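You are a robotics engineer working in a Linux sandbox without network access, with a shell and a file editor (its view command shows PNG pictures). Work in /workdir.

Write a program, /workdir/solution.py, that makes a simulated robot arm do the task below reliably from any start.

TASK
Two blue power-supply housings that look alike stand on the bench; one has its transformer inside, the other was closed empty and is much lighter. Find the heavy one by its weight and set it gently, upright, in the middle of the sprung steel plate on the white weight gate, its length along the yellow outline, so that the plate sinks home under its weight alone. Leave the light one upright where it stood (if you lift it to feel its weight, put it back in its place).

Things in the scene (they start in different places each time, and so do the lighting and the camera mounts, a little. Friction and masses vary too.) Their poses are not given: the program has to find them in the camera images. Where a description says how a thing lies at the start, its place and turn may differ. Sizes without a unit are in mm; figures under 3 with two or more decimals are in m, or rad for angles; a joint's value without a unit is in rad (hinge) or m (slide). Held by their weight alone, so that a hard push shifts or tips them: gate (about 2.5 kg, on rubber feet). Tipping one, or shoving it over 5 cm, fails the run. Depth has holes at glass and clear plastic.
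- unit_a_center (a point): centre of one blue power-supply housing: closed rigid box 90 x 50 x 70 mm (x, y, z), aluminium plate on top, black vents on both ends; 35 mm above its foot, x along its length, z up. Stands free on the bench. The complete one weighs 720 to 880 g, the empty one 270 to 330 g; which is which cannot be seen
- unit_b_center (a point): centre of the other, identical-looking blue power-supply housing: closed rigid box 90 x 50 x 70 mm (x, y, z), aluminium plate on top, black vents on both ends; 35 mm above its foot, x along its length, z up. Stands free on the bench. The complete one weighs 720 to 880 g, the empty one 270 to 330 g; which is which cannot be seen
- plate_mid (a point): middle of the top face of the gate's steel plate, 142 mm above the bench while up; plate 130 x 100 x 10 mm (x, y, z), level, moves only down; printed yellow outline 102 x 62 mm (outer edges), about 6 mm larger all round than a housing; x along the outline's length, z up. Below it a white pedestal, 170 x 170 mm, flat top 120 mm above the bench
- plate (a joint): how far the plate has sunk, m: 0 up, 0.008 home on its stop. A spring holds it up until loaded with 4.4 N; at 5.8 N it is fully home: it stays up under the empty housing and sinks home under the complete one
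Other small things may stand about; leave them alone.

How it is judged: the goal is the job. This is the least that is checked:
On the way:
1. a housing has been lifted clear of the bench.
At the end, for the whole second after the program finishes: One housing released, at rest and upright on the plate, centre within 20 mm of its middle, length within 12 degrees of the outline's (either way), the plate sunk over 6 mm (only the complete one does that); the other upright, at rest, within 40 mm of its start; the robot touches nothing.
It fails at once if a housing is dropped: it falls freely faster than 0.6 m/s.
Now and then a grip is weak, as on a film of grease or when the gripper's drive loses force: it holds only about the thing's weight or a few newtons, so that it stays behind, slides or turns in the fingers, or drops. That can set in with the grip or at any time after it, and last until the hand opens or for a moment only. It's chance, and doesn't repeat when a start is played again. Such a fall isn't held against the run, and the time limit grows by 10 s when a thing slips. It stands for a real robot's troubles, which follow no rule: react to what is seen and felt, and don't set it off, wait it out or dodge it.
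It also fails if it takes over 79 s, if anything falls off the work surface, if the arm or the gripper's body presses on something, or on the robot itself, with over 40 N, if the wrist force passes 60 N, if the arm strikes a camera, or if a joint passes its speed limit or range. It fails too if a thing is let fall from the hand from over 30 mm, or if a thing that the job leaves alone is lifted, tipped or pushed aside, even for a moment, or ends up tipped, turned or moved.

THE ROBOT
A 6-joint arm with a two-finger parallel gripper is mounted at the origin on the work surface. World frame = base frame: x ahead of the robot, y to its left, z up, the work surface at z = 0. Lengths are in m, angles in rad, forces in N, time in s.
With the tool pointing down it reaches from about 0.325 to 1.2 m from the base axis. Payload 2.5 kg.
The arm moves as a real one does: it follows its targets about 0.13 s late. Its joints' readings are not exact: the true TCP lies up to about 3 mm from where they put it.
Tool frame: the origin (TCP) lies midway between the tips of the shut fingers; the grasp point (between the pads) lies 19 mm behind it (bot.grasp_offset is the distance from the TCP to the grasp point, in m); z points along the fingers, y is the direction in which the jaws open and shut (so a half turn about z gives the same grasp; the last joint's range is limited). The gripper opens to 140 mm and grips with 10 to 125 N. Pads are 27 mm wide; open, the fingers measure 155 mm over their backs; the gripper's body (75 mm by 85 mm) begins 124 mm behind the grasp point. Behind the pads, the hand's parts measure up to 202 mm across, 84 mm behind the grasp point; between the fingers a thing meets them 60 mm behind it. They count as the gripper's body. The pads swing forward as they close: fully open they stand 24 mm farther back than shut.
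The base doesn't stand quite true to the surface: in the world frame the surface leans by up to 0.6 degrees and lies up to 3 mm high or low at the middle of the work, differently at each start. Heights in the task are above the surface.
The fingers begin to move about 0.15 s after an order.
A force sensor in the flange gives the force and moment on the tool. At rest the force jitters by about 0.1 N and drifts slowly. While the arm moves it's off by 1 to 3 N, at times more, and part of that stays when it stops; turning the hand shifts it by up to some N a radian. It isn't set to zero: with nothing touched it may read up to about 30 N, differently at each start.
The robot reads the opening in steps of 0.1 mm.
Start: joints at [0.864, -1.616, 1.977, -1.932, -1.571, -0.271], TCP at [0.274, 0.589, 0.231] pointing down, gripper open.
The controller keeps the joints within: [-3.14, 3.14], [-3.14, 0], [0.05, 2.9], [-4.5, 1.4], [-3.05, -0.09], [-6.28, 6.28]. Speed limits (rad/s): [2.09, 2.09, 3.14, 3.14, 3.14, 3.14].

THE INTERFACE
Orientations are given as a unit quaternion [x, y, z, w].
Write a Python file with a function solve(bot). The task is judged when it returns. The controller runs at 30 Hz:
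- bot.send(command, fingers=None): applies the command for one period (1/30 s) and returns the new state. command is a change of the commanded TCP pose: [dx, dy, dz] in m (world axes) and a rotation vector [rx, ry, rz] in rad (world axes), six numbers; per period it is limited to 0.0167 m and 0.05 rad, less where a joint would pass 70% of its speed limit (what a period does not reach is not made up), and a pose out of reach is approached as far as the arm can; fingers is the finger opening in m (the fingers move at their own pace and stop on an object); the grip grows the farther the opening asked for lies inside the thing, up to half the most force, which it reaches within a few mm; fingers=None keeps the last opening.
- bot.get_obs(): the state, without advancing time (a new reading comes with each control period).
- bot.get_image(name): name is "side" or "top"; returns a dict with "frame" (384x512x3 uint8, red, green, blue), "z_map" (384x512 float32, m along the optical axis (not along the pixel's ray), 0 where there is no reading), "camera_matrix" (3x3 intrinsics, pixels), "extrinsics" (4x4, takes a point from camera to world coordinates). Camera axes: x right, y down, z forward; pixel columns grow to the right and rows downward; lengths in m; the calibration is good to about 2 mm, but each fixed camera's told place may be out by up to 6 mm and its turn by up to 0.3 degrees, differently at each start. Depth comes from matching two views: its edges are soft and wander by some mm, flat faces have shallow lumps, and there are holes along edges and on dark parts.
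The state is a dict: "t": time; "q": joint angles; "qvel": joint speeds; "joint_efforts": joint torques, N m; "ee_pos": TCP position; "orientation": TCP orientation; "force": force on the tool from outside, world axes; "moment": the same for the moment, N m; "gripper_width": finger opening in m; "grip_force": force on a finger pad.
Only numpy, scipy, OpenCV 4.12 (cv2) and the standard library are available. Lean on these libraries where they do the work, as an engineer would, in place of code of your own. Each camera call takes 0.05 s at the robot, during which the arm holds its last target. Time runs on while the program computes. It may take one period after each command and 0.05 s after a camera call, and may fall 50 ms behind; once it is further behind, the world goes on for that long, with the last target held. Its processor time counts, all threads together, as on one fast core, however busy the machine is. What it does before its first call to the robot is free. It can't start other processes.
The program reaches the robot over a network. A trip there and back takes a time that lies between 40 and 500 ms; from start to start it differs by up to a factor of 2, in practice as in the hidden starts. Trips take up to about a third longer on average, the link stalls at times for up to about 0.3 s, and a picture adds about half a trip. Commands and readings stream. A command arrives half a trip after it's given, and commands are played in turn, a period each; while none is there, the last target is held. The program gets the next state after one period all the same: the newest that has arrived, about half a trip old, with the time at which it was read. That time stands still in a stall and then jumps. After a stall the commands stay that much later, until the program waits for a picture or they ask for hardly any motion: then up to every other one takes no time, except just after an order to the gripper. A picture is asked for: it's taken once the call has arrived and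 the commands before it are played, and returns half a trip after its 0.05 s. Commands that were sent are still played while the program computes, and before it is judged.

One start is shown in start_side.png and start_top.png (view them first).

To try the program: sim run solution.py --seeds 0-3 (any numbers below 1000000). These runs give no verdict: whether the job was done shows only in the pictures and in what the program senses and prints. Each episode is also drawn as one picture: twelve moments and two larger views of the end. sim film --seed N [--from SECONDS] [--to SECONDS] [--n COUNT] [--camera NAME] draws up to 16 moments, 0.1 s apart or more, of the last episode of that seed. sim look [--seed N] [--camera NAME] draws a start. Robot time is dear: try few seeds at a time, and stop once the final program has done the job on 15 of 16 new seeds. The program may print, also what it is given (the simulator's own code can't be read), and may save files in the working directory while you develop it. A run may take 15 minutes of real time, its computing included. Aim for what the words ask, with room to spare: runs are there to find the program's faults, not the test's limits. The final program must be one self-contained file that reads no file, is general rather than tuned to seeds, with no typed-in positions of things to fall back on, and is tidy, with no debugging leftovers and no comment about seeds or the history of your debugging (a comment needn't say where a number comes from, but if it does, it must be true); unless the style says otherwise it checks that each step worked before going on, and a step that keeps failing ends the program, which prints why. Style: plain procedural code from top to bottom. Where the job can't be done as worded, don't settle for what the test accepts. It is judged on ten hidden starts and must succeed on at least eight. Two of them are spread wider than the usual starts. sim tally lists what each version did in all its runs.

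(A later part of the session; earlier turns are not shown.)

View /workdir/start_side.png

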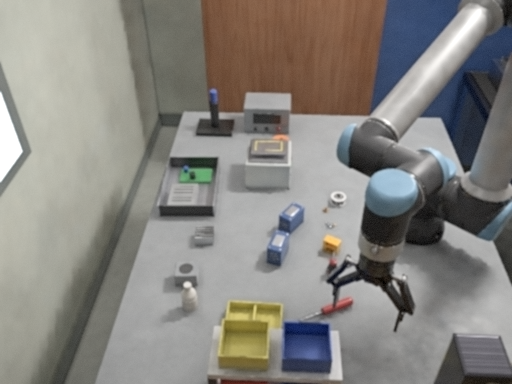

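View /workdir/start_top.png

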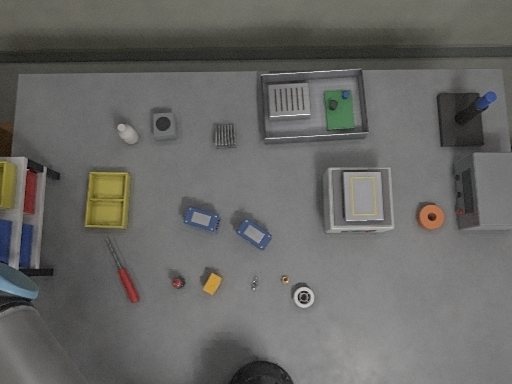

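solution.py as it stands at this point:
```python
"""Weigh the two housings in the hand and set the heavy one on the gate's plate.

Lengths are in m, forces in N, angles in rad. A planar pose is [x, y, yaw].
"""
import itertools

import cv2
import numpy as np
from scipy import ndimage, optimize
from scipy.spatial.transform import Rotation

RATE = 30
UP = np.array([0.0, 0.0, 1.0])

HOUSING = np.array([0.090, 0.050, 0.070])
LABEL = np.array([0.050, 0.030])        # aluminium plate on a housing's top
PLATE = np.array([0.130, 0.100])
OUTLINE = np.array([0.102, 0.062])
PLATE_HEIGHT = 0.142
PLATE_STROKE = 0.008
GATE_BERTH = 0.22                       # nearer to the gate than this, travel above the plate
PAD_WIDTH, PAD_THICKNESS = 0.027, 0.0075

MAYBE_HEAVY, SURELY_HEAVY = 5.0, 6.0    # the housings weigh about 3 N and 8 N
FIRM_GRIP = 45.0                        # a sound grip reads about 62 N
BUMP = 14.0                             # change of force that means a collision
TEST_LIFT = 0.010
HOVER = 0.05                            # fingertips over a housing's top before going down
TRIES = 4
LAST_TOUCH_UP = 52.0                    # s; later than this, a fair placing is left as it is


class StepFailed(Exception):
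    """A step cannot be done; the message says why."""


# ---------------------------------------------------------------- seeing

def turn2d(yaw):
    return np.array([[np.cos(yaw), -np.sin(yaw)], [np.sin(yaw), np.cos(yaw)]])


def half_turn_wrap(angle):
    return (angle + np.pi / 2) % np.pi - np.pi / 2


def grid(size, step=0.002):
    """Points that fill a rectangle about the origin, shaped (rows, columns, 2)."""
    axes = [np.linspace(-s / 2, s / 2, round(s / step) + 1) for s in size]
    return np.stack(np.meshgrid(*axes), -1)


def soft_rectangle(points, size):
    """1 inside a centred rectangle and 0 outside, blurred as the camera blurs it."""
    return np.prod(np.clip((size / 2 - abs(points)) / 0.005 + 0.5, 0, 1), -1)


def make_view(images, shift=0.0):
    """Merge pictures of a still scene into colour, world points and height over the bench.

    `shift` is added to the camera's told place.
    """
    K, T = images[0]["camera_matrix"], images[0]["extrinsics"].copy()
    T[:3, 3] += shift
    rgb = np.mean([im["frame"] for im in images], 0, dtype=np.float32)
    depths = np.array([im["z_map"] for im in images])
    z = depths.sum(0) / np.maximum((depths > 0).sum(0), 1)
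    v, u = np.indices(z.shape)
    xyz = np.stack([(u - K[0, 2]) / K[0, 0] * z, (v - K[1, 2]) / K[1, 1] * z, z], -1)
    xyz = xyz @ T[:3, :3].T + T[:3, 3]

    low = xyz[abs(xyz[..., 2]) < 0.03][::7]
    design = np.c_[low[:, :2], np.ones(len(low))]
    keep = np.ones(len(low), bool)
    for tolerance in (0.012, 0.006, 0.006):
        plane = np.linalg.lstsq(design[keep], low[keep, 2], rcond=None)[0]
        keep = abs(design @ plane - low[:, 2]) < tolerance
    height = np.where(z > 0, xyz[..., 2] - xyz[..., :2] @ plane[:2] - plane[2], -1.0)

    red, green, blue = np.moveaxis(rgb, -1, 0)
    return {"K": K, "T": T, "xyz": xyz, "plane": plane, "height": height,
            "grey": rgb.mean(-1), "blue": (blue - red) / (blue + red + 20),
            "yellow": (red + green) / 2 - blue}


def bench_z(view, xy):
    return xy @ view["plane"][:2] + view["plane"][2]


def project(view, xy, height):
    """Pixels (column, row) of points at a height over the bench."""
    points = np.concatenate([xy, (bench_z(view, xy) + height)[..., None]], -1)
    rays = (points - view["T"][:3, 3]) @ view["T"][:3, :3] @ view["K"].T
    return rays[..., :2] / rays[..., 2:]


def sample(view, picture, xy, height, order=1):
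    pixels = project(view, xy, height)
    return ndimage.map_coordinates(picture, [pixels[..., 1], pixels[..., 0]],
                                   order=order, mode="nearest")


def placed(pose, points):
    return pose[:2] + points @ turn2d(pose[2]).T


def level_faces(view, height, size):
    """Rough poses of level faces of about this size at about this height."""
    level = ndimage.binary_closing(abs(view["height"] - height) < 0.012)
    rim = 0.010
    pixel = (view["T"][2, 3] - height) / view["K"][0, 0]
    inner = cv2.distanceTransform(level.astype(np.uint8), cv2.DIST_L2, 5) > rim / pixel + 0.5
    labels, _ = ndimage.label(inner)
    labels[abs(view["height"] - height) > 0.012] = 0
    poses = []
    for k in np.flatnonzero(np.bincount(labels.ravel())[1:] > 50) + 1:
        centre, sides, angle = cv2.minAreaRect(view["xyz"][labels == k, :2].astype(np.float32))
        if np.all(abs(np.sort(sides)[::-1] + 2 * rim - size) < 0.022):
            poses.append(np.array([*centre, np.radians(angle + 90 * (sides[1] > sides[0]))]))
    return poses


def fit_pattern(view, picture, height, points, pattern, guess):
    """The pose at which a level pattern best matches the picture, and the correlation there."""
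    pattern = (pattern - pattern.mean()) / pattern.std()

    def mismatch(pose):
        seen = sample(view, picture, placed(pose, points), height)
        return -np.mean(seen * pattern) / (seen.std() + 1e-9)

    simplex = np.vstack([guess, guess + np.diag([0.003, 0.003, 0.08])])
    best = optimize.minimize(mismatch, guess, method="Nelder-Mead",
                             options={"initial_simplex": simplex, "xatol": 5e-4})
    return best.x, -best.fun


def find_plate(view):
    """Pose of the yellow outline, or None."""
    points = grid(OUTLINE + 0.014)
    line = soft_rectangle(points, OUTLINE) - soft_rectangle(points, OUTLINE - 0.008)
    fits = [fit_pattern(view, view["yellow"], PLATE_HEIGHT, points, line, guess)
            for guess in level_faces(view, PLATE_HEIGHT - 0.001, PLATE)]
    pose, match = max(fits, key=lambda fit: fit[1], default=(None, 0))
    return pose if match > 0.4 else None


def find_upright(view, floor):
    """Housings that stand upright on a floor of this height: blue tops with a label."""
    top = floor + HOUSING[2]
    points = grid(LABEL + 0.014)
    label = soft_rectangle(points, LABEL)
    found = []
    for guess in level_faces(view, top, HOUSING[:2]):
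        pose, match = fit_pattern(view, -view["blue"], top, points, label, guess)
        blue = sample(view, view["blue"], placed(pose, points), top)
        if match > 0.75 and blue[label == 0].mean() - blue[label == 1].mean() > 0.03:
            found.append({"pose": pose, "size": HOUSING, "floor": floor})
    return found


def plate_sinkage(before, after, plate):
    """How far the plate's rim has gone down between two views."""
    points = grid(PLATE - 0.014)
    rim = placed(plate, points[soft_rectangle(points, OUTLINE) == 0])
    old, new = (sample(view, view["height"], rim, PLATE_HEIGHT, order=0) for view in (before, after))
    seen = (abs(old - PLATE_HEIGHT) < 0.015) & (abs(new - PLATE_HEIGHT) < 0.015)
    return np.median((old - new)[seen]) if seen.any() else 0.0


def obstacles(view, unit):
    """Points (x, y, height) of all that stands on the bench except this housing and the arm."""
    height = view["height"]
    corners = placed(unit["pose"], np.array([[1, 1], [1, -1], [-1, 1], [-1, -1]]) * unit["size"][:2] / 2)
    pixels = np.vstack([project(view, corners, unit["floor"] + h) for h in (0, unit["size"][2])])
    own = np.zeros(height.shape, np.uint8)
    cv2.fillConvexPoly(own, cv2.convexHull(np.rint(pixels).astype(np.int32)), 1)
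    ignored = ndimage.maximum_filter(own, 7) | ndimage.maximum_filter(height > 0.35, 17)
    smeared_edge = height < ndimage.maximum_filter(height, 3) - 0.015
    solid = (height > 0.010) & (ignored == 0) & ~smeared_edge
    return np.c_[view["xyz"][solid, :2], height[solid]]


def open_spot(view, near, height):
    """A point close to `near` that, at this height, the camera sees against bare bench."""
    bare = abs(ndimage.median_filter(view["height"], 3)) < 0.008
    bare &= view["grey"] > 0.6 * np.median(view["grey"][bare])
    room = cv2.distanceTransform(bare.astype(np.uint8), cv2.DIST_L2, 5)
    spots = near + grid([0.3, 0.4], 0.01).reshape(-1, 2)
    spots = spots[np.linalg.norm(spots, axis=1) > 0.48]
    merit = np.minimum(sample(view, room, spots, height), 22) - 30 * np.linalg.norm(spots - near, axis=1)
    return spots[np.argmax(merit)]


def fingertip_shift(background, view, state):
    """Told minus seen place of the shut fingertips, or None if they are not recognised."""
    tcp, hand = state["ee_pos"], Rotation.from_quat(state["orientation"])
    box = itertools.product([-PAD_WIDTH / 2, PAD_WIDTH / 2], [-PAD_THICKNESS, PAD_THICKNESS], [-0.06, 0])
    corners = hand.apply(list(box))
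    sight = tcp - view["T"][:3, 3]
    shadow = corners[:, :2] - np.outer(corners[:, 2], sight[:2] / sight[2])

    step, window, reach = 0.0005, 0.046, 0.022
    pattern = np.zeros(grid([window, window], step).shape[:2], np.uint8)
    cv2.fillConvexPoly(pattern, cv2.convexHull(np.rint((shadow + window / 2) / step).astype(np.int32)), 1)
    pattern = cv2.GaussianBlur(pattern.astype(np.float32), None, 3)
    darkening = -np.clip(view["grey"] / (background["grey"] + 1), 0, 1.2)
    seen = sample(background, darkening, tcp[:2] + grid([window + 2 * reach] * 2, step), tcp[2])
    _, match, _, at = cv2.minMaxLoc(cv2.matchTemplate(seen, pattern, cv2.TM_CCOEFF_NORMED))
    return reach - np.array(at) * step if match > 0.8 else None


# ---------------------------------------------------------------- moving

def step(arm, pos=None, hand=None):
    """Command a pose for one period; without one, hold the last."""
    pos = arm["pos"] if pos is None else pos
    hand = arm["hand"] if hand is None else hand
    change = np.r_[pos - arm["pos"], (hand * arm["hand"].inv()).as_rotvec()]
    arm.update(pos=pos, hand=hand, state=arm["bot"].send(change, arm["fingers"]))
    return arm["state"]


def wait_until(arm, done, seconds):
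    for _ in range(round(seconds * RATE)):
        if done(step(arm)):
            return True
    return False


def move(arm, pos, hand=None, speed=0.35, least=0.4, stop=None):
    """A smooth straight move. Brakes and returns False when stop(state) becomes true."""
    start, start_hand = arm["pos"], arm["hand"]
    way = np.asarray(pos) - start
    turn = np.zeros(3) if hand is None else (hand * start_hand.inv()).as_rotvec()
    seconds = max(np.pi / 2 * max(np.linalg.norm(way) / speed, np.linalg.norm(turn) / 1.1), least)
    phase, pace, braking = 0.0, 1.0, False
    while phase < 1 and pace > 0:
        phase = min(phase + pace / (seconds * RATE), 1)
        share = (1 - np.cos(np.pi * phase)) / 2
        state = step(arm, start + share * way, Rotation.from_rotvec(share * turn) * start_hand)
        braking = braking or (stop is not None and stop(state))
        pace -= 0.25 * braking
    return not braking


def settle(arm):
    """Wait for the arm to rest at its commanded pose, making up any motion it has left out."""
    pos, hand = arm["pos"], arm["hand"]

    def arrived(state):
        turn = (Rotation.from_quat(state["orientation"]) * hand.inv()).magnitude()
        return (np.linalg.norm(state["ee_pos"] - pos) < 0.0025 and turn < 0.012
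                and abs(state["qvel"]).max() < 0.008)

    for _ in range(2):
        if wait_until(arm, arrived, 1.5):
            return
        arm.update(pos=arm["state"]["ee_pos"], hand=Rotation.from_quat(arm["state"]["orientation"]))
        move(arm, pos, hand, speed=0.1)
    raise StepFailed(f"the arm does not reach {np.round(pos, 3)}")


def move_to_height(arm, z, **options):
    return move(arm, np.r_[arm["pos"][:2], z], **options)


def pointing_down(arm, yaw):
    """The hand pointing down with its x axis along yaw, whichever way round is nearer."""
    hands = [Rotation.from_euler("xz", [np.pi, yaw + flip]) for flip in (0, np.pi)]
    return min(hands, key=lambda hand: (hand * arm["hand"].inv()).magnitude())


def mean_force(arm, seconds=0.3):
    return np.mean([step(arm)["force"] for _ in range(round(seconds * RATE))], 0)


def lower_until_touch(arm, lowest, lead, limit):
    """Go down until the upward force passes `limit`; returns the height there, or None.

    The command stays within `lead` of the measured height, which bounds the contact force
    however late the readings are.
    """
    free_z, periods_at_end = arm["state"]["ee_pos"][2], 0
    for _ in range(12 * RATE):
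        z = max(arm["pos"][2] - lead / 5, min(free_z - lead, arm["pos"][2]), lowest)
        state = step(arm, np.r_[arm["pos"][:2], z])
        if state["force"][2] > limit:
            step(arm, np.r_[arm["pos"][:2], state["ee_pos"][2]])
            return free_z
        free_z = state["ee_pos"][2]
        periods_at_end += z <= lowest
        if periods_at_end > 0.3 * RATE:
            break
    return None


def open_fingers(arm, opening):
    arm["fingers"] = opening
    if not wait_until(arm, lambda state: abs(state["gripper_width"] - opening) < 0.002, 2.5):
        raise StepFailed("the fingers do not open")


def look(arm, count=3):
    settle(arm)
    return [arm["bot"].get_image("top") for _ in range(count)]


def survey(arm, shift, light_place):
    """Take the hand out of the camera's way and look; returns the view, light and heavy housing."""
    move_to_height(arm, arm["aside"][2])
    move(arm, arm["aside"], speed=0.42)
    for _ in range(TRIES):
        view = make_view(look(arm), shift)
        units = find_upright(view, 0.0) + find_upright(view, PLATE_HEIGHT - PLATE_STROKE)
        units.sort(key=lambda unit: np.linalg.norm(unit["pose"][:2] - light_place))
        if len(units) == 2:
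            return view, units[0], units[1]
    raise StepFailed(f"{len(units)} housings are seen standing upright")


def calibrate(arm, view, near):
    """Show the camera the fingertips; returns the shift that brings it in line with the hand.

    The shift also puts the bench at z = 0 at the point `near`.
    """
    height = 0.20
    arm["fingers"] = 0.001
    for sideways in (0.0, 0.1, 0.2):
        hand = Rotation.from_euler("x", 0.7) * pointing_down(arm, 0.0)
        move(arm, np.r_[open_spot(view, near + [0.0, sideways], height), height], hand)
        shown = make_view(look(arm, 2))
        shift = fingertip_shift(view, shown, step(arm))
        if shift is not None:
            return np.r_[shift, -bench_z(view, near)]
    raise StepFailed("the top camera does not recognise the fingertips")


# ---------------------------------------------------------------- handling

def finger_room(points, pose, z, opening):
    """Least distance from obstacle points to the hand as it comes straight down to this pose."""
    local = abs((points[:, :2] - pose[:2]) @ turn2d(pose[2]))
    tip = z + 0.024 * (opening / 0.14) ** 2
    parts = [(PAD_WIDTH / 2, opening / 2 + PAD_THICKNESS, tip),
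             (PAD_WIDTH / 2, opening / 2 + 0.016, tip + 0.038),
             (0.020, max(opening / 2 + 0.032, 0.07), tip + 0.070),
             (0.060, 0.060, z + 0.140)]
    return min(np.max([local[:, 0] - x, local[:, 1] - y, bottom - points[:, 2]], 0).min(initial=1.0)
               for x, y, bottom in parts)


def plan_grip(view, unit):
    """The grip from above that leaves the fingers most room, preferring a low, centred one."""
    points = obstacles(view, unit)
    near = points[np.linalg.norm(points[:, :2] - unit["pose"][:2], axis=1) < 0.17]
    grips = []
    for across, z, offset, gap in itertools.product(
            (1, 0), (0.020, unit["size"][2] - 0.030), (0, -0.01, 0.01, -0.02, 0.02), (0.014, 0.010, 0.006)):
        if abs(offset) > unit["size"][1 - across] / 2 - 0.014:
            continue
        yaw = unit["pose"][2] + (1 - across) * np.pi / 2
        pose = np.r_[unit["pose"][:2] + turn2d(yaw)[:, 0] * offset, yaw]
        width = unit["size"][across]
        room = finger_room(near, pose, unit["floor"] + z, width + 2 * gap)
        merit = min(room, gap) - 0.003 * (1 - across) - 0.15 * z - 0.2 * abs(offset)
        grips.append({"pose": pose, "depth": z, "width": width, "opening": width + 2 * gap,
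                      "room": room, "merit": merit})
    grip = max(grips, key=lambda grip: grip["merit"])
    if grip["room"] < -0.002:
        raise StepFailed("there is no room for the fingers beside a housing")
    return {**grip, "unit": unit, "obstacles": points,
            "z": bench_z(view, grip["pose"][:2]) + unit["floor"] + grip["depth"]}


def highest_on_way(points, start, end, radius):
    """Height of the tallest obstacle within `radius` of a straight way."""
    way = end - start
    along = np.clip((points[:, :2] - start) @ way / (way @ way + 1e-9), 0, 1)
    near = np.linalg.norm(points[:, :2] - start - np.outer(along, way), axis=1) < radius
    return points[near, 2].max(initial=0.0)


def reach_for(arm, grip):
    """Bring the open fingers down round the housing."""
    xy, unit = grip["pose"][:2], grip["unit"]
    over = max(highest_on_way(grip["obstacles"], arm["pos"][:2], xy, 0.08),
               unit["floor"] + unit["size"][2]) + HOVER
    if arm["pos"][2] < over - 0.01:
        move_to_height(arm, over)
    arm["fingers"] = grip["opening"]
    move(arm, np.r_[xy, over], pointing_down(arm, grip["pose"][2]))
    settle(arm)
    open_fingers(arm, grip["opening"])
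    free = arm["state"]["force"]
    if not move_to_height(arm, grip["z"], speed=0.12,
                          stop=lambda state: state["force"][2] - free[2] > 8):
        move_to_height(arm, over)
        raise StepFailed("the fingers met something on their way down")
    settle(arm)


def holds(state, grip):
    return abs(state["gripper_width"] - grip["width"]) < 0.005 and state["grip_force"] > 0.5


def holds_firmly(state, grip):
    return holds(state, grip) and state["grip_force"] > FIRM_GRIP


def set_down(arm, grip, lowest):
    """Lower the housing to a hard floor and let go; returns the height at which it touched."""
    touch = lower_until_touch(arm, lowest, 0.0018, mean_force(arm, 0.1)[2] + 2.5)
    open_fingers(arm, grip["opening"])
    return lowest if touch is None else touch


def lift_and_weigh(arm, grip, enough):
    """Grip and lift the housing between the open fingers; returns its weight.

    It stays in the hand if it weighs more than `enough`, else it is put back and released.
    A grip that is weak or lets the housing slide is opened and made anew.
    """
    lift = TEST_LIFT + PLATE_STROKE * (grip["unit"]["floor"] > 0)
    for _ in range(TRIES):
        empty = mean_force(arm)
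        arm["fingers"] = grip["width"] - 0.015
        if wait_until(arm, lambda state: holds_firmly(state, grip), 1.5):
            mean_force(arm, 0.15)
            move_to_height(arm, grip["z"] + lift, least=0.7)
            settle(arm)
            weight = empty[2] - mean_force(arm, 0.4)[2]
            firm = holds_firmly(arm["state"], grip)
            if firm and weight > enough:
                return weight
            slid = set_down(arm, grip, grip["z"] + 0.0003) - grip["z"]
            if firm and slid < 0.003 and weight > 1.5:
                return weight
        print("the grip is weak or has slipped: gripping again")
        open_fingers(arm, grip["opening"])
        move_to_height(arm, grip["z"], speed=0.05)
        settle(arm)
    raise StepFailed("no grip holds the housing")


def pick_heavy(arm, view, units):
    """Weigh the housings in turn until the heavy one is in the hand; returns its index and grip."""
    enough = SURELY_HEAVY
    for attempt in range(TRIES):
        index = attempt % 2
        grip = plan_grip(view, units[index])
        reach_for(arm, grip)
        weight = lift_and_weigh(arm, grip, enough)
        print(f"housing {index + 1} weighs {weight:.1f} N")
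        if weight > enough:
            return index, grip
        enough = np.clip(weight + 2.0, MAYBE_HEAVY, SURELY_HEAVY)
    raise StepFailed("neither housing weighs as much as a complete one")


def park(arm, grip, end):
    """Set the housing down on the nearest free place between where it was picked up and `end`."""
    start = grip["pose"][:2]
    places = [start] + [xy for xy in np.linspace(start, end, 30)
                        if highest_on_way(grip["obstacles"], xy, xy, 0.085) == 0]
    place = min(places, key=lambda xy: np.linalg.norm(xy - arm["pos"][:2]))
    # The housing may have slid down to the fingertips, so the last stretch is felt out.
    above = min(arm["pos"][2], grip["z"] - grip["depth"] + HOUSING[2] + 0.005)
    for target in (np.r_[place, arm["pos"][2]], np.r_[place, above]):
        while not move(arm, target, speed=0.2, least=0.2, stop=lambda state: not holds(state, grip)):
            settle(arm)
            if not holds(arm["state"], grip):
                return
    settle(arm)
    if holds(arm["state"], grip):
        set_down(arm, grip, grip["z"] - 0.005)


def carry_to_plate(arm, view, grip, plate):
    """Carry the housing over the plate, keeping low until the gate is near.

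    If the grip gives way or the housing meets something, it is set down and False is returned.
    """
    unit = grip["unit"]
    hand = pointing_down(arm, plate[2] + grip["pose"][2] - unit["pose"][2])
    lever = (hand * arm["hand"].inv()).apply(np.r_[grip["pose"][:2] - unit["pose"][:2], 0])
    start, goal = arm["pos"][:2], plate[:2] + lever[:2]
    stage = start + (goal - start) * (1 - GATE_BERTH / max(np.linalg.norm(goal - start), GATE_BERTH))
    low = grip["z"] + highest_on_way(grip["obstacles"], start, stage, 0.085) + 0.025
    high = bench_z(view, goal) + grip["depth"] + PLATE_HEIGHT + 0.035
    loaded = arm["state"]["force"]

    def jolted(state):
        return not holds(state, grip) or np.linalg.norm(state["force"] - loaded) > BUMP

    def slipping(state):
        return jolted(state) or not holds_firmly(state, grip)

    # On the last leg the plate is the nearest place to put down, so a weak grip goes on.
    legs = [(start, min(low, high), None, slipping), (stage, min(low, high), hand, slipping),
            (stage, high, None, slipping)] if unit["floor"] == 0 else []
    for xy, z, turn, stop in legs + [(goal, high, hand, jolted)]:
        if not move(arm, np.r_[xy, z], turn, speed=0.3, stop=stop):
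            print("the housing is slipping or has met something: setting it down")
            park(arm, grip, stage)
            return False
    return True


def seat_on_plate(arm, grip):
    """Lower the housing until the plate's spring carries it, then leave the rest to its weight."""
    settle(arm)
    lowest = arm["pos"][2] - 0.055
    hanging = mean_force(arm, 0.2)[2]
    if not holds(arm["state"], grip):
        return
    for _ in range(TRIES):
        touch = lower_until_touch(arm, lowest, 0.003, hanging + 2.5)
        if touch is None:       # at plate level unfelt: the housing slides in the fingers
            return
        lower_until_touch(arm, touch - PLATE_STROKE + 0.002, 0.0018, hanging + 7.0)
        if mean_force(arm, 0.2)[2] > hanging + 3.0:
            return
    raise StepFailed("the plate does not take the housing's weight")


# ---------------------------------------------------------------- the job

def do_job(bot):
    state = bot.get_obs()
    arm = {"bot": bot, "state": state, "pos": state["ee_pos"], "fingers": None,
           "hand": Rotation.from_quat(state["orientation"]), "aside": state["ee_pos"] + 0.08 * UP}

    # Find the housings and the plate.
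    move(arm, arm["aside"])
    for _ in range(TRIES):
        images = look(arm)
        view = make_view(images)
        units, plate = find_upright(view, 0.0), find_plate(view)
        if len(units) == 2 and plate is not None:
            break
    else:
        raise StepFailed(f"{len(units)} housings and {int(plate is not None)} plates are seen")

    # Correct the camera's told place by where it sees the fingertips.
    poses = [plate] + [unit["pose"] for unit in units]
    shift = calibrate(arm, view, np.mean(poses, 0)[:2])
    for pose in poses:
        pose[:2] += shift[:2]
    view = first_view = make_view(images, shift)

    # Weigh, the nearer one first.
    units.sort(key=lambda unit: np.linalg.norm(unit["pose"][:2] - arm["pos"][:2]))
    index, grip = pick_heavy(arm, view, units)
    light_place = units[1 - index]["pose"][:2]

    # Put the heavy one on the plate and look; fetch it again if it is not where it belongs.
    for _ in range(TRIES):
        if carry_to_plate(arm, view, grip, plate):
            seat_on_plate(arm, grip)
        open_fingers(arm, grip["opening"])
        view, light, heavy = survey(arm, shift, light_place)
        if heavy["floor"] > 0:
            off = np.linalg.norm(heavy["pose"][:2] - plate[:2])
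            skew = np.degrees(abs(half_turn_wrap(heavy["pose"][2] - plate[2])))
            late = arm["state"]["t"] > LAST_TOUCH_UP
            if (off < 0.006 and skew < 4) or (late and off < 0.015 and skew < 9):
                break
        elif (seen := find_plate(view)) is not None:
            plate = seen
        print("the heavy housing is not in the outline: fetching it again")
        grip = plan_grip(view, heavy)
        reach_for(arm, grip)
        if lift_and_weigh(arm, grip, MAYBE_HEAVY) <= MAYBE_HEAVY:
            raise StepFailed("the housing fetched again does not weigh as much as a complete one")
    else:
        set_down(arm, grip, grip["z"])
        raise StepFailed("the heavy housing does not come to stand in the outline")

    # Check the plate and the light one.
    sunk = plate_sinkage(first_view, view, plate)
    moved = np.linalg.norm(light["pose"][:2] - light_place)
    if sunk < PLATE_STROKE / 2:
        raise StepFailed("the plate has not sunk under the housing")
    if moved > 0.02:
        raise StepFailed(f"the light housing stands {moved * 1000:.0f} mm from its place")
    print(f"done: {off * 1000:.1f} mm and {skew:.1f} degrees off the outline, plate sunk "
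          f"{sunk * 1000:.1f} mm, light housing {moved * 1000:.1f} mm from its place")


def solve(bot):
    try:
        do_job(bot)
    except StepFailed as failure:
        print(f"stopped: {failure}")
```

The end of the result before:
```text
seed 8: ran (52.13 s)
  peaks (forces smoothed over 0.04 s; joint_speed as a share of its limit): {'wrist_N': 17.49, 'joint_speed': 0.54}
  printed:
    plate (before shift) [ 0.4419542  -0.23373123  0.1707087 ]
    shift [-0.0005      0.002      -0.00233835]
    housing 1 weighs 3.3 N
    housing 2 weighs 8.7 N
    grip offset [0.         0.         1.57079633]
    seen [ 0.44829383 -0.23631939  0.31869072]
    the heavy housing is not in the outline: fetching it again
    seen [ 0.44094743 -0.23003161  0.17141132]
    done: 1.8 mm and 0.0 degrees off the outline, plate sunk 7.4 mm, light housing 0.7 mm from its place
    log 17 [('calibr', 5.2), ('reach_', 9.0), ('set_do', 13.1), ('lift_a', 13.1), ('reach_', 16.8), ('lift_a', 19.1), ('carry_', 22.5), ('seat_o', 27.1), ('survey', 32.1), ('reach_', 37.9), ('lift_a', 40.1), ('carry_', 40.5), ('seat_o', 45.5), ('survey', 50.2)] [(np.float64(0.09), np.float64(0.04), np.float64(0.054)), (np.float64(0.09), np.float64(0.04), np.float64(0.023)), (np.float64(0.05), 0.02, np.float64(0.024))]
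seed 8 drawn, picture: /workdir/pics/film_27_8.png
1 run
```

```bash
cd /workdir; python - <<'E'
s=open('solution.py').read()
a='''"""Grip and lift the housing between the open fingers; returns its weight.'''
assert a in s
s=s.replace('''    """Go down until the upward force passes `limit`; returns the height there, or None.
''','''    """Go down until the upward force passes `limit`; returns the last height before it, or None.
''')
s=s.replace('''# ---------------------------------------------------------------- moving
''','''# ---------------------------------------------------------------- moving
# `arm` is a dict: the robot, the commanded pos, hand and fingers, and the newest state.
''')
s=s.replace('''"""The grip from above that leaves the fingers most room, preferring a low, centred one."""''','''"""The grip from above that leaves the fingers most room, preferring a low, centred one.

    In the result, "depth" is the TCP's height over the housing's foot and "z" its world height.
    """''')
s=s.replace('''    parts = [(PAD_WIDTH / 2''','''    # Pad, finger, linkage and body: half length, half span and underside of each.
    parts = [(PAD_WIDTH / 2''')
open('solution.py','w').write(s)
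E
sed -n '195,600p' solution.py; awk 'length>110' solution.py
```

```bash
cd /workdir; sim run solution.py --seeds 100-107
```

```text
    """Told minus seen place of the shut fingertips, or None if they are not recognised."""
    tcp, hand = state["ee_pos"], Rotation.from_quat(state["orientation"])
    box = itertools.product([-PAD_WIDTH / 2, PAD_WIDTH / 2], [-PAD_THICKNESS, PAD_THICKNESS], [-0.06, 0])
    corners = hand.apply(list(box))
    sight = tcp - view["T"][:3, 3]
    shadow = corners[:, :2] - np.outer(corners[:, 2], sight[:2] / sight[2])

    step, window, reach = 0.0005, 0.046, 0.022
    pattern = np.zeros(grid([window, window], step).shape[:2], np.uint8)
    cv2.fillConvexPoly(pattern, cv2.convexHull(np.rint((shadow + window / 2) / step).astype(np.int32)), 1)
    pattern = cv2.GaussianBlur(pattern.astype(np.float32), None, 3)
    darkening = -np.clip(view["grey"] / (background["grey"] + 1), 0, 1.2)
    seen = sample(background, darkening, tcp[:2] + grid([window + 2 * reach] * 2, step), tcp[2])
    _, match, _, at = cv2.minMaxLoc(cv2.matchTemplate(seen, pattern, cv2.TM_CCOEFF_NORMED))
    return reach - np.array(at) * step if match > 0.8 else None


# ---------------------------------------------------------------- moving
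# `arm` is a dict: the robot, the commanded pos, hand and fingers, and the newest state.

def step(arm, pos=None, hand=None):
    """Command a pose for one period; without one, hold the last."""
    pos = arm["pos"] if pos is None else pos
    hand = arm["hand"] if hand is None else hand
    change = np.r_[pos - arm["pos"], (hand * arm["hand"].inv()).as_rotvec()]
    arm.update(pos=pos, hand=hand, state=arm["bot"].send(change, arm["fingers"]))
    return arm["state"]


def wait_until(arm, done, seconds):
    for _ in range(round(seconds * RATE)):
        if done(step(arm)):
            return True
    return False


def move(arm, pos, hand=None, speed=0.35, least=0.4, stop=None):
    """A smooth straight move. Brakes and returns False when stop(state) becomes true."""
    start, start_hand = arm["pos"], arm["hand"]
    way = np.asarray(pos) - start
    turn = np.zeros(3) if hand is None else (hand * start_hand.inv()).as_rotvec()
    seconds = max(np.pi / 2 * max(np.linalg.norm(way) / speed, np.linalg.norm(turn) / 1.1), least)
    phase, pace, braking = 0.0, 1.0, False
    while phase < 1 and pace > 0:
        phase = min(phase + pace / (seconds * RATE), 1)
        share = (1 - np.cos(np.pi * phase)) / 2
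        state = step(arm, start + share * way, Rotation.from_rotvec(share * turn) * start_hand)
        braking = braking or (stop is not None and stop(state))
        pace -= 0.25 * braking
    return not braking


def settle(arm):
    """Wait for the arm to rest at its commanded pose, making up any motion it has left out."""
    pos, hand = arm["pos"], arm["hand"]

    def arrived(state):
        turn = (Rotation.from_quat(state["orientation"]) * hand.inv()).magnitude()
        return (np.linalg.norm(state["ee_pos"] - pos) < 0.0025 and turn < 0.012
                and abs(state["qvel"]).max() < 0.008)

    for _ in range(2):
        if wait_until(arm, arrived, 1.5):
            return
        arm.update(pos=arm["state"]["ee_pos"], hand=Rotation.from_quat(arm["state"]["orientation"]))
        move(arm, pos, hand, speed=0.1)
    raise StepFailed(f"the arm does not reach {np.round(pos, 3)}")


def move_to_height(arm, z, **options):
    return move(arm, np.r_[arm["pos"][:2], z], **options)


def pointing_down(arm, yaw):
    """The hand pointing down with its x axis along yaw, whichever way round is nearer."""
    hands = [Rotation.from_euler("xz", [np.pi, yaw + flip]) for flip in (0, np.pi)]
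    return min(hands, key=lambda hand: (hand * arm["hand"].inv()).magnitude())


def mean_force(arm, seconds=0.3):
    return np.mean([step(arm)["force"] for _ in range(round(seconds * RATE))], 0)


def lower_until_touch(arm, lowest, lead, limit):
    """Go down until the upward force passes `limit`; returns the last height before it, or None.

    The command stays within `lead` of the measured height, which bounds the contact force
    however late the readings are.
    """
    free_z, periods_at_end = arm["state"]["ee_pos"][2], 0
    for _ in range(12 * RATE):
        z = max(arm["pos"][2] - lead / 5, min(free_z - lead, arm["pos"][2]), lowest)
        state = step(arm, np.r_[arm["pos"][:2], z])
        if state["force"][2] > limit:
            step(arm, np.r_[arm["pos"][:2], state["ee_pos"][2]])
            return free_z
        free_z = state["ee_pos"][2]
        periods_at_end += z <= lowest
        if periods_at_end > 0.3 * RATE:
            break
    return None


def open_fingers(arm, opening):
    arm["fingers"] = opening
    if not wait_until(arm, lambda state: abs(state["gripper_width"] - opening) < 0.002, 2.5):
        raise StepFailed("the fingers do not open")


def look(arm, count=3):
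    settle(arm)
    return [arm["bot"].get_image("top") for _ in range(count)]


def survey(arm, shift, light_place):
    """Take the hand out of the camera's way and look; returns the view, light and heavy housing."""
    move_to_height(arm, arm["aside"][2])
    move(arm, arm["aside"], speed=0.42)
    for _ in range(TRIES):
        view = make_view(look(arm), shift)
        units = find_upright(view, 0.0) + find_upright(view, PLATE_HEIGHT - PLATE_STROKE)
        units.sort(key=lambda unit: np.linalg.norm(unit["pose"][:2] - light_place))
        if len(units) == 2:
            return view, units[0], units[1]
    raise StepFailed(f"{len(units)} housings are seen standing upright")


def calibrate(arm, view, near):
    """Show the camera the fingertips; returns the shift that brings it in line with the hand.

    The shift also puts the bench at z = 0 at the point `near`.
    """
    height = 0.20
    arm["fingers"] = 0.001
    for sideways in (0.0, 0.1, 0.2):
        hand = Rotation.from_euler("x", 0.7) * pointing_down(arm, 0.0)
        move(arm, np.r_[open_spot(view, near + [0.0, sideways], height), height], hand)
        shown = make_view(look(arm, 2))
        shift = fingertip_shift(view, shown, step(arm))
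        if shift is not None:
            return np.r_[shift, -bench_z(view, near)]
    raise StepFailed("the top camera does not recognise the fingertips")


# ---------------------------------------------------------------- handling

def finger_room(points, pose, z, opening):
    """Least distance from obstacle points to the hand as it comes straight down to this pose."""
    local = abs((points[:, :2] - pose[:2]) @ turn2d(pose[2]))
    tip = z + 0.024 * (opening / 0.14) ** 2
    # Pad, finger, linkage and body: half length, half span and underside of each.
    parts = [(PAD_WIDTH / 2, opening / 2 + PAD_THICKNESS, tip),
             (PAD_WIDTH / 2, opening / 2 + 0.016, tip + 0.038),
             (0.020, max(opening / 2 + 0.032, 0.07), tip + 0.070),
             (0.060, 0.060, z + 0.140)]
    return min(np.max([local[:, 0] - x, local[:, 1] - y, bottom - points[:, 2]], 0).min(initial=1.0)
               for x, y, bottom in parts)


def plan_grip(view, unit):
    """The grip from above that leaves the fingers most room, preferring a low, centred one.

    In the result, "depth" is the TCP's height over the housing's foot and "z" its world height.
    """
    points = obstacles(view, unit)
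    near = points[np.linalg.norm(points[:, :2] - unit["pose"][:2], axis=1) < 0.17]
    grips = []
    for across, z, offset, gap in itertools.product(
            (1, 0), (0.020, unit["size"][2] - 0.030), (0, -0.01, 0.01, -0.02, 0.02), (0.014, 0.010, 0.006)):
        if abs(offset) > unit["size"][1 - across] / 2 - 0.014:
            continue
        yaw = unit["pose"][2] + (1 - across) * np.pi / 2
        pose = np.r_[unit["pose"][:2] + turn2d(yaw)[:, 0] * offset, yaw]
        width = unit["size"][across]
        room = finger_room(near, pose, unit["floor"] + z, width + 2 * gap)
        merit = min(room, gap) - 0.003 * (1 - across) - 0.15 * z - 0.2 * abs(offset)
        grips.append({"pose": pose, "depth": z, "width": width, "opening": width + 2 * gap,
                      "room": room, "merit": merit})
    grip = max(grips, key=lambda grip: grip["merit"])
    if grip["room"] < -0.002:
        raise StepFailed("there is no room for the fingers beside a housing")
    return {**grip, "unit": unit, "obstacles": points,
            "z": bench_z(view, grip["pose"][:2]) + unit["floor"] + grip["depth"]}


def highest_on_way(points, start, end, radius):
    """Height of the tallest obstacle within `radius` of a straight way."""
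    way = end - start
    along = np.clip((points[:, :2] - start) @ way / (way @ way + 1e-9), 0, 1)
    near = np.linalg.norm(points[:, :2] - start - np.outer(along, way), axis=1) < radius
    return points[near, 2].max(initial=0.0)


def reach_for(arm, grip):
    """Bring the open fingers down round the housing."""
    xy, unit = grip["pose"][:2], grip["unit"]
    over = max(highest_on_way(grip["obstacles"], arm["pos"][:2], xy, 0.08),
               unit["floor"] + unit["size"][2]) + HOVER
    if arm["pos"][2] < over - 0.01:
        move_to_height(arm, over)
    arm["fingers"] = grip["opening"]
    move(arm, np.r_[xy, over], pointing_down(arm, grip["pose"][2]))
    settle(arm)
    open_fingers(arm, grip["opening"])
    free = arm["state"]["force"]
    if not move_to_height(arm, grip["z"], speed=0.12,
                          stop=lambda state: state["force"][2] - free[2] > 8):
        move_to_height(arm, over)
        raise StepFailed("the fingers met something on their way down")
    settle(arm)


def holds(state, grip):
    return abs(state["gripper_width"] - grip["width"]) < 0.005 and state["grip_force"] > 0.5


def holds_firmly(state, grip):
    return holds(state, grip) and state["grip_force"] > FIRM_GRIP


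def set_down(arm, grip, lowest):
    """Lower the housing to a hard floor and let go; returns the height at which it touched."""
    touch = lower_until_touch(arm, lowest, 0.0018, mean_force(arm, 0.1)[2] + 2.5)
    open_fingers(arm, grip["opening"])
    return lowest if touch is None else touch


def lift_and_weigh(arm, grip, enough):
    """Grip and lift the housing between the open fingers; returns its weight.

    It stays in the hand if it weighs more than `enough`, else it is put back and released.
    A grip that is weak or lets the housing slide is opened and made anew.
    """
    lift = TEST_LIFT + PLATE_STROKE * (grip["unit"]["floor"] > 0)
    for _ in range(TRIES):
        empty = mean_force(arm)
        arm["fingers"] = grip["width"] - 0.015
        if wait_until(arm, lambda state: holds_firmly(state, grip), 1.5):
            mean_force(arm, 0.15)
            move_to_height(arm, grip["z"] + lift, least=0.7)
            settle(arm)
            weight = empty[2] - mean_force(arm, 0.4)[2]
            firm = holds_firmly(arm["state"], grip)
            if firm and weight > enough:
                return weight
            slid = set_down(arm, grip, grip["z"] + 0.0003) - grip["z"]
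            if firm and slid < 0.003 and weight > 1.5:
                return weight
        print("the grip is weak or has slipped: gripping again")
        open_fingers(arm, grip["opening"])
        move_to_height(arm, grip["z"], speed=0.05)
        settle(arm)
    raise StepFailed("no grip holds the housing")


def pick_heavy(arm, view, units):
    """Weigh the housings in turn until the heavy one is in the hand; returns its index and grip."""
    enough = SURELY_HEAVY
    for attempt in range(TRIES):
        index = attempt % 2
        grip = plan_grip(view, units[index])
        reach_for(arm, grip)
        weight = lift_and_weigh(arm, grip, enough)
        print(f"housing {index + 1} weighs {weight:.1f} N")
        if weight > enough:
            return index, grip
        enough = np.clip(weight + 2.0, MAYBE_HEAVY, SURELY_HEAVY)
    raise StepFailed("neither housing weighs as much as a complete one")


def park(arm, grip, end):
    """Set the housing down on the nearest free place between where it was picked up and `end`."""
    start = grip["pose"][:2]
    places = [start] + [xy for xy in np.linspace(start, end, 30)
                        if highest_on_way(grip["obstacles"], xy, xy, 0.085) == 0]
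    place = min(places, key=lambda xy: np.linalg.norm(xy - arm["pos"][:2]))
    # The housing may have slid down to the fingertips, so the last stretch is felt out.
    above = min(arm["pos"][2], grip["z"] - grip["depth"] + HOUSING[2] + 0.005)
    for target in (np.r_[place, arm["pos"][2]], np.r_[place, above]):
        while not move(arm, target, speed=0.2, least=0.2, stop=lambda state: not holds(state, grip)):
            settle(arm)
            if not holds(arm["state"], grip):
                return
    settle(arm)
    if holds(arm["state"], grip):
        set_down(arm, grip, grip["z"] - 0.005)


def carry_to_plate(arm, view, grip, plate):
    """Carry the housing over the plate, keeping low until the gate is near.

    If the grip gives way or the housing meets something, it is set down and False is returned.
    """
    unit = grip["unit"]
    hand = pointing_down(arm, plate[2] + grip["pose"][2] - unit["pose"][2])
    lever = (hand * arm["hand"].inv()).apply(np.r_[grip["pose"][:2] - unit["pose"][:2], 0])
    start, goal = arm["pos"][:2], plate[:2] + lever[:2]
    stage = start + (goal - start) * (1 - GATE_BERTH / max(np.linalg.norm(goal - start), GATE_BERTH))
    low = grip["z"] + highest_on_way(grip["obstacles"], start, stage, 0.085) + 0.025
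    high = bench_z(view, goal) + grip["depth"] + PLATE_HEIGHT + 0.035
    loaded = arm["state"]["force"]

    def jolted(state):
        return not holds(state, grip) or np.linalg.norm(state["force"] - loaded) > BUMP

    def slipping(state):
        return jolted(state) or not holds_firmly(state, grip)

    # On the last leg the plate is the nearest place to put down, so a weak grip goes on.
    legs = [(start, min(low, high), None, slipping), (stage, min(low, high), hand, slipping),
            (stage, high, None, slipping)] if unit["floor"] == 0 else []
    for xy, z, turn, stop in legs + [(goal, high, hand, jolted)]:
        if not move(arm, np.r_[xy, z], turn, speed=0.3, stop=stop):
            print("the housing is slipping or has met something: setting it down")
            park(arm, grip, stage)
            return False
    return True


def seat_on_plate(arm, grip):
    """Lower the housing until the plate's spring carries it, then leave the rest to its weight."""
    settle(arm)
    lowest = arm["pos"][2] - 0.055
    hanging = mean_force(arm, 0.2)[2]
    if not holds(arm["state"], grip):
        return
    for _ in range(TRIES):
        touch = lower_until_touch(arm, lowest, 0.003, hanging + 2.5)
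        if touch is None:       # at plate level unfelt: the housing slides in the fingers
            return
        lower_until_touch(arm, touch - PLATE_STROKE + 0.002, 0.0018, hanging + 7.0)
        if mean_force(arm, 0.2)[2] > hanging + 3.0:
            return
    raise StepFailed("the plate does not take the housing's weight")


# ---------------------------------------------------------------- the job

def do_job(bot):
    state = bot.get_obs()
    arm = {"bot": bot, "state": state, "pos": state["ee_pos"], "fingers": None,
           "hand": Rotation.from_quat(state["orientation"]), "aside": state["ee_pos"] + 0.08 * UP}

    # Find the housings and the plate.
    move(arm, arm["aside"])
    for _ in range(TRIES):
        images = look(arm)
        view = make_view(images)
        units, plate = find_upright(view, 0.0), find_plate(view)
        if len(units) == 2 and plate is not None:
            break
    else:
        raise StepFailed(f"{len(units)} housings and {int(plate is not None)} plates are seen")

    # Correct the camera's told place by where it sees the fingertips.
    poses = [plate] + [unit["pose"] for unit in units]
    shift = calibrate(arm, view, np.mean(poses, 0)[:2])
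    for pose in poses:
        pose[:2] += shift[:2]
    view = first_view = make_view(images, shift)

    # Weigh, the nearer one first.
    units.sort(key=lambda unit: np.linalg.norm(unit["pose"][:2] - arm["pos"][:2]))
    index, grip = pick_heavy(arm, view, units)
    light_place = units[1 - index]["pose"][:2]

    # Put the heavy one on the plate and look; fetch it again if it is not where it belongs.
    for _ in range(TRIES):
        if carry_to_plate(arm, view, grip, plate):
            seat_on_plate(arm, grip)
        open_fingers(arm, grip["opening"])
        view, light, heavy = survey(arm, shift, light_place)
        if heavy["floor"] > 0:
            off = np.linalg.norm(heavy["pose"][:2] - plate[:2])
            skew = np.degrees(abs(half_turn_wrap(heavy["pose"][2] - plate[2])))
            late = arm["state"]["t"] > LAST_TOUCH_UP
            if (off < 0.006 and skew < 4) or (late and off < 0.015 and skew < 9):
                break
        elif (seen := find_plate(view)) is not None:
            plate = seen
        print("the heavy housing is not in the outline: fetching it again")
        grip = plan_grip(view, heavy)
        reach_for(arm, grip)
        if lift_and_weigh(arm, grip, MAYBE_HEAVY) <= MAYBE_HEAVY:
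            raise StepFailed("the housing fetched again does not weigh as much as a complete one")
    else:
        set_down(arm, grip, grip["z"])
        raise StepFailed("the heavy housing does not come to stand in the outline")

    # Check the plate and the light one.
    sunk = plate_sinkage(first_view, view, plate)
    moved = np.linalg.norm(light["pose"][:2] - light_place)
    if sunk < PLATE_STROKE / 2:
        raise StepFailed("the plate has not sunk under the housing")
    if moved > 0.02:
        raise StepFailed(f"the light housing stands {moved * 1000:.0f} mm from its place")
    print(f"done: {off * 1000:.1f} mm and {skew:.1f} degrees off the outline, plate sunk "
          f"{sunk * 1000:.1f} mm, light housing {moved * 1000:.1f} mm from its place")


def solve(bot):
    try:
        do_job(bot)
    except StepFailed as failure:
        print(f"stopped: {failure}")
```

```text
seed 100: ran (35.0 s, 0.07 s of it while the program computed)
  peaks (forces smoothed over 0.04 s; joint_speed as a share of its limit): {'wrist_N': 15.68, 'joint_speed': 0.53}
  printed:
    housing 1 weighs 3.2 N
    housing 2 weighs 8.7 N
    done: 1.0 mm and 0.2 degrees off the outline, plate sunk 7.1 mm, light housing 1.3 mm from its place
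seed 101: ran (29.27 s)
  peaks (forces smoothed over 0.04 s; joint_speed as a share of its limit): {'wrist_N': 14.1, 'joint_speed': 0.49}
  printed:
    housing 1 weighs 8.2 N
    done: 0.7 mm and 0.1 degrees off the outline, plate sunk 7.9 mm, light housing 0.0 mm from its place
seed 102: ran (27.57 s, 0.05 s of it while the program computed)
  peaks (forces smoothed over 0.04 s; joint_speed as a share of its limit): {'wrist_N': 16.75, 'joint_speed': 0.48}
  printed:
    housing 1 weighs 8.6 N
    done: 0.2 mm and 0.0 degrees off the outline, plate sunk 7.0 mm, light housing 0.0 mm from its place
seed 103: ran (36.88 s, 0.07 s of it while the program computed)
  peaks (forces smoothed over 0.04 s; joint_speed as a share of its limit): {'wrist_N': 14.14, 'joint_speed': 0.55}
  printed:
    housing 1 weighs 3.2 N
    housing 2 weighs 8.5 N
    done: 3.1 mm and 0.2 degrees off the outline, plate sunk 7.4 mm, light housing 1.9 mm from its place
seed 104: ran (36.39 s)
  peaks (forces smoothed over 0.04 s; joint_speed as a share of its limit): {'wrist_N': 11.78, 'joint_speed': 0.49}
  printed:
    housing 1 weighs 3.8 N
    housing 2 weighs 8.9 N
    done: 2.9 mm and 0.2 degrees off the outline, plate sunk 7.1 mm, light housing 1.2 mm from its place
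seed 105: ran (25.34 s, 0.05 s of it while the program computed)
  peaks (forces smoothed over 0.04 s; joint_speed as a share of its limit): {'wrist_N': 9.81, 'joint_speed': 0.45}
  printed:
    housing 1 weighs 8.0 N
    done: 1.6 mm and 0.8 degrees off the outline, plate sunk 7.2 mm, light housing 0.0 mm from its place
seed 106: ran (37.06 s, 0.05 s of it while the program computed)
  peaks (forces smoothed over 0.04 s; joint_speed as a share of its limit): {'wrist_N': 10.69, 'joint_speed': 0.5}
  printed:
    housing 1 weighs 3.4 N
    housing 2 weighs 8.3 N
    done: 1.7 mm and 0.8 degrees off the outline, plate sunk 7.4 mm, light housing 0.8 mm from its place
seed 107: ran (26.4 s, 0.05 s of it while the program computed)
  peaks (forces smoothed over 0.04 s; joint_speed as a share of its limit): {'wrist_N': 10.29, 'joint_speed': 0.51}
  printed:
    housing 1 weighs 7.5 N
    done: 0.8 mm and 0.1 degrees off the outline, plate sunk 7.6 mm, light housing 0.0 mm from its place
seed 100 drawn, picture: /workdir/pics/film_35_100.png
seed 101 drawn, picture: /workdir/pics/film_35_101.png
seed 102 drawn, picture: /workdir/pics/film_35_102.png
seed 103 drawn, picture: /workdir/pics/film_35_103.png
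seed 104 drawn, picture: /workdir/pics/film_35_104.png
seed 105 drawn, picture: /workdir/pics/film_35_105.png
seed 106 drawn, picture: /workdir/pics/film_35_106.png
seed 107 drawn, picture: /workdir/pics/film_35_107.png
8 run
```

```bash
cd /workdir; sim run solution.py --seeds 108-115
```

```text
seed 108: ran (25.37 s, 0.05 s of it while the program computed)
  peaks (forces smoothed over 0.04 s; joint_speed as a share of its limit): {'wrist_N': 10.6, 'joint_speed': 0.46}
  printed:
    housing 1 weighs 8.9 N
    done: 1.6 mm and 0.5 degrees off the outline, plate sunk 7.7 mm, light housing 0.0 mm from its place
seed 109: ran (36.98 s, 0.05 s of it while the program computed)
  peaks (forces smoothed over 0.04 s; joint_speed as a share of its limit): {'wrist_N': 10.76, 'joint_speed': 0.49}
  printed:
    housing 1 weighs 3.7 N
    housing 2 weighs 8.3 N
    done: 2.1 mm and 0.0 degrees off the outline, plate sunk 7.8 mm, light housing 0.2 mm from its place
seed 110: ran (34.02 s)
  peaks (forces smoothed over 0.04 s; joint_speed as a share of its limit): {'wrist_N': 14.54, 'joint_speed': 0.52}
  printed:
    housing 1 weighs 3.9 N
    housing 2 weighs 7.9 N
    done: 1.8 mm and 0.3 degrees off the outline, plate sunk 7.9 mm, light housing 0.3 mm from its place
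seed 111: ran (35.78 s)
  peaks (forces smoothed over 0.04 s; joint_speed as a share of its limit): {'wrist_N': 10.69, 'joint_speed': 0.51}
  printed:
    housing 1 weighs 3.2 N
    housing 2 weighs 8.9 N
    done: 0.4 mm and 0.5 degrees off the outline, plate sunk 7.8 mm, light housing 0.1 mm from its place
seed 112: ran (33.84 s)
  peaks (forces smoothed over 0.04 s; joint_speed as a share of its limit): {'wrist_N': 11.44, 'joint_speed': 0.54}
  printed:
    housing 1 weighs 3.2 N
    housing 2 weighs 8.7 N
    done: 1.0 mm and 0.4 degrees off the outline, plate sunk 7.3 mm, light housing 1.0 mm from its place
seed 113: ran (26.42 s)
  peaks (forces smoothed over 0.04 s; joint_speed as a share of its limit): {'wrist_N': 10.47, 'joint_speed': 0.58}
  printed:
    housing 1 weighs 8.8 N
    done: 1.4 mm and 0.4 degrees off the outline, plate sunk 7.6 mm, light housing 0.0 mm from its place
seed 114: ran (41.55 s)
  peaks (forces smoothed over 0.04 s; joint_speed as a share of its limit): {'wrist_N': 16.65, 'joint_speed': 0.49}
  printed:
    the grip is weak or has slipped: gripping again
    housing 1 weighs 3.8 N
    housing 2 weighs 9.5 N
    done: 3.1 mm and 0.4 degrees off the outline, plate sunk 8.3 mm, light housing 0.2 mm from its place
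seed 115: ran (26.7 s, 0.05 s of it while the program computed)
  peaks (forces smoothed over 0.04 s; joint_speed as a share of its limit): {'wrist_N': 9.59, 'joint_speed': 0.52}
  printed:
    housing 1 weighs 8.0 N
    done: 1.8 mm and 0.1 degrees off the outline, plate sunk 7.5 mm, light housing 0.0 mm from its place
seed 108 drawn, picture: /workdir/pics/film_43_108.png
seed 109 drawn, picture: /workdir/pics/film_43_109.png
seed 110 drawn, picture: /workdir/pics/film_43_110.png
seed 111 drawn, picture: /workdir/pics/film_43_111.png
seed 112 drawn, picture: /workdir/pics/film_43_112.png
seed 113 drawn, picture: /workdir/pics/film_43_113.png
seed 114 drawn, picture: /workdir/pics/film_43_114.png
seed 115 drawn, picture: /workdir/pics/film_43_115.png
8 run
```

```bash
cd /workdir; python - <<'E'
import cv2,glob,numpy as np
I=[cv2.imread(glob.glob(f'pics/film_*_{s}.png')[0])[675+60:675+380,60:540] for s in range(100,116)]
cv2.imwrite('pics/ends.png',np.vstack([np.hstack(I[i:i+4]) for i in range(0,16,4)]))
E
sim tally; mkdir -p dev; mv cap.py ex.py per.py dev.py inj* wrap.txt l.py l2.py t?.py v.py v?.py data logs dev/; rm -rf __pycache__; ls
```

View /workdir/pics/ends.png

```text
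version 1, cap.py: 8 runs, on seeds 0-7; peak wrist force 0 N, highest fall 0 mm, largest shift of a thing to be left alone 0 mm
version 2, ex.py: 1 runs, on seeds 1; peak wrist force 28 N, highest fall 0 mm, largest shift of a thing to be left alone 0 mm
version 3, dev.py: 4 runs, on seeds 0-3; peak wrist force 15 N, highest fall 0 mm, largest shift of a thing to be left alone 0 mm
version 4, dev.py: 8 runs, on seeds 4-11; peak wrist force 17 N, highest fall 0 mm, largest shift of a thing to be left alone 0 mm
version 5, inj_low.py: 1 runs, on seeds 5; peak wrist force 18 N, highest fall 50 mm, largest shift of a thing to be left alone 0 mm
version 6, inj_rise.py: 1 runs, on seeds 2; peak wrist force 15 N, highest fall 0 mm, largest shift of a thing to be left alone 0 mm
version 7, inj_c.py: 1 runs, on seeds 10; peak wrist force 10 N, highest fall 0 mm, largest shift of a thing to be left alone 0 mm
version 8, inj_b.py: 1 runs, on seeds 4; peak wrist force 11 N, highest fall 0 mm, largest shift of a thing to be left alone 0 mm
version 9, inj_a.py: 1 runs, on seeds 3; peak wrist force 10 N, highest fall 128 mm, largest shift of a thing to be left alone 0 mm
version 10, inj_d.py: 1 runs, on seeds 8; peak wrist force 18 N, highest fall 0 mm, largest shift of a thing to be left alone 0 mm
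version 11, solution.py as it stands: 16 runs, on seeds 100-115; peak wrist force 17 N, highest fall 0 mm, largest shift of a thing to be left alone 0 mm
dev
pics
solution.py
start_side.png
start_top.png
```

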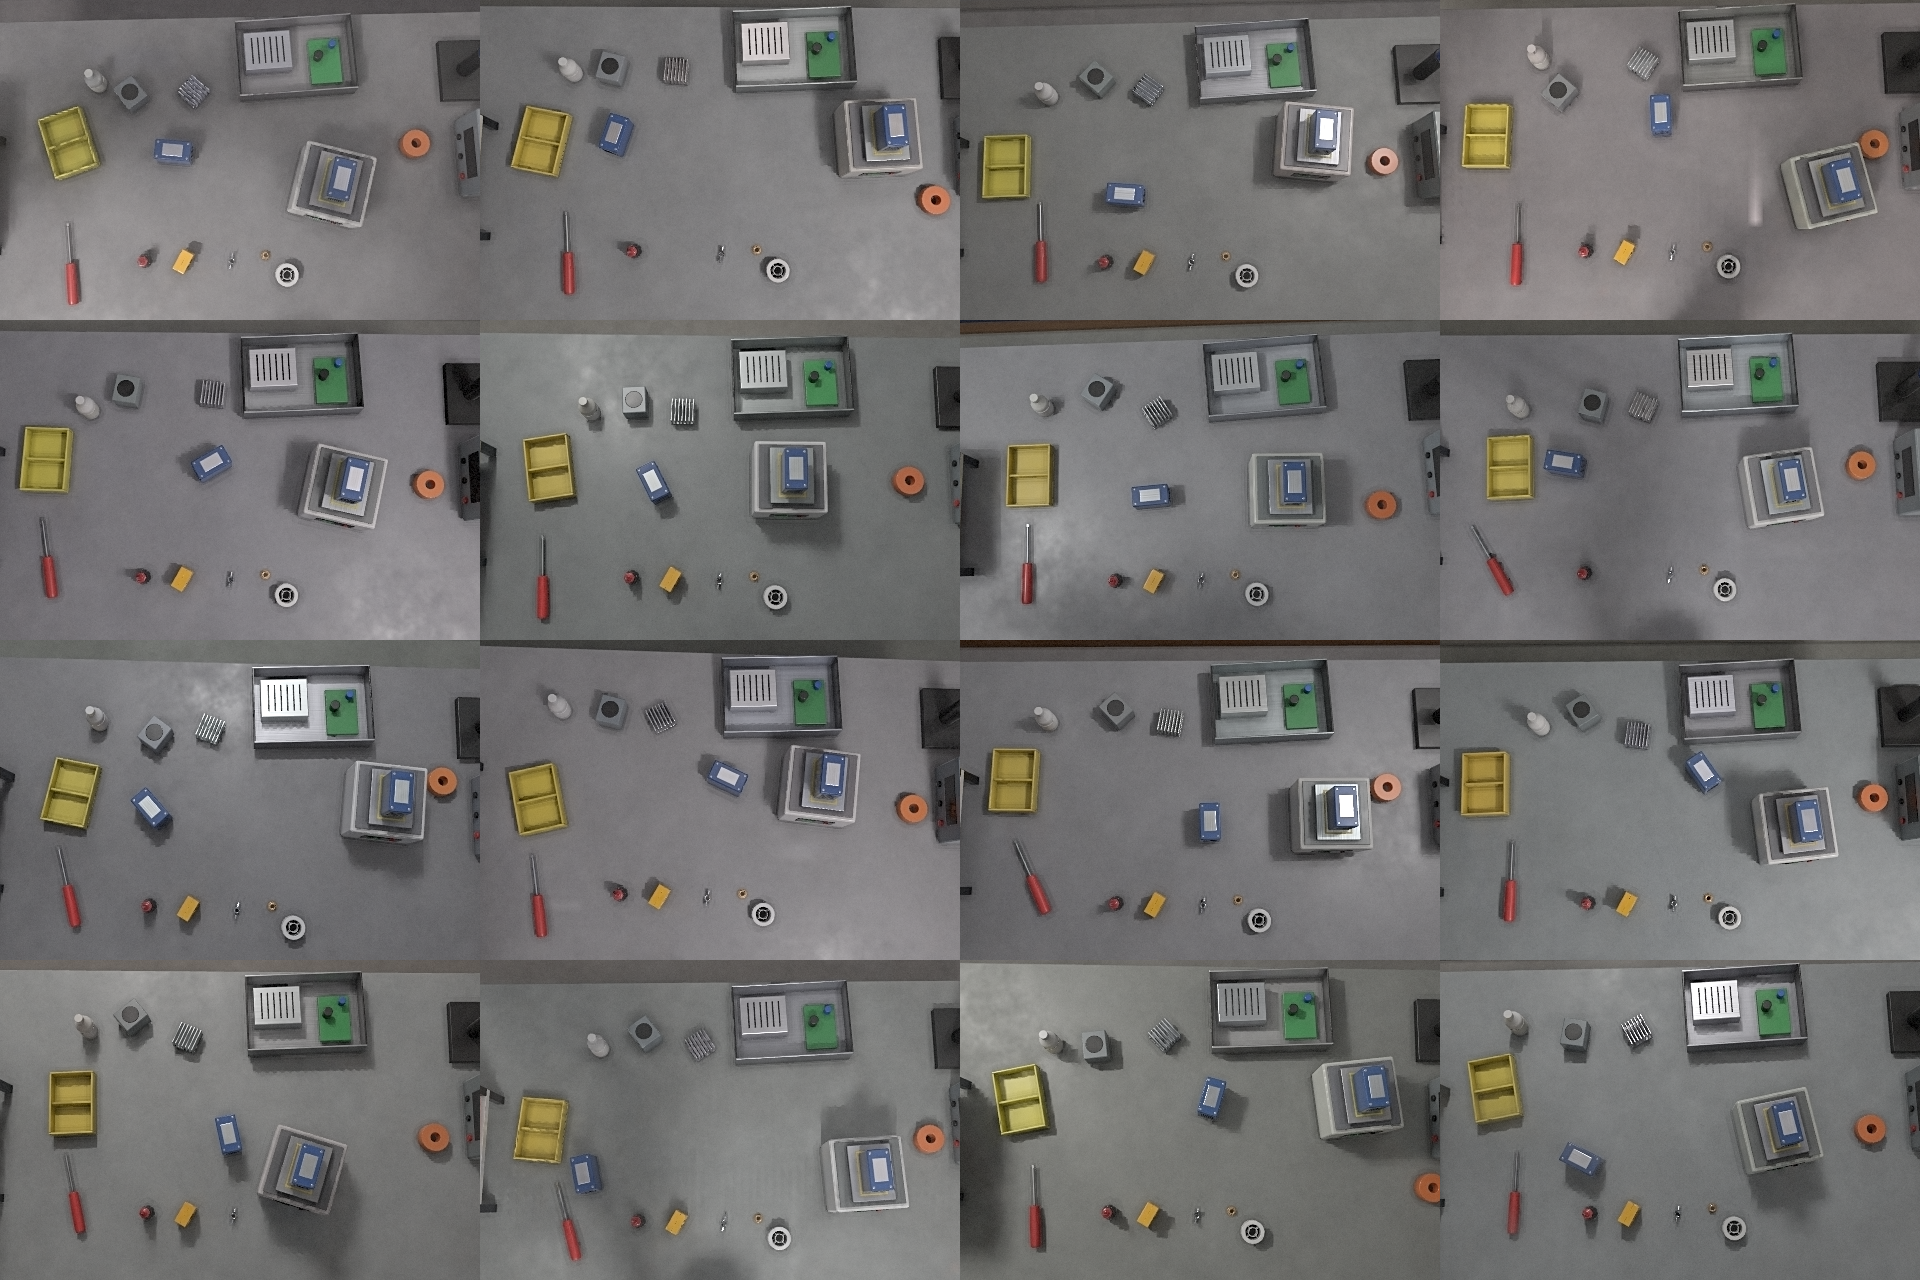

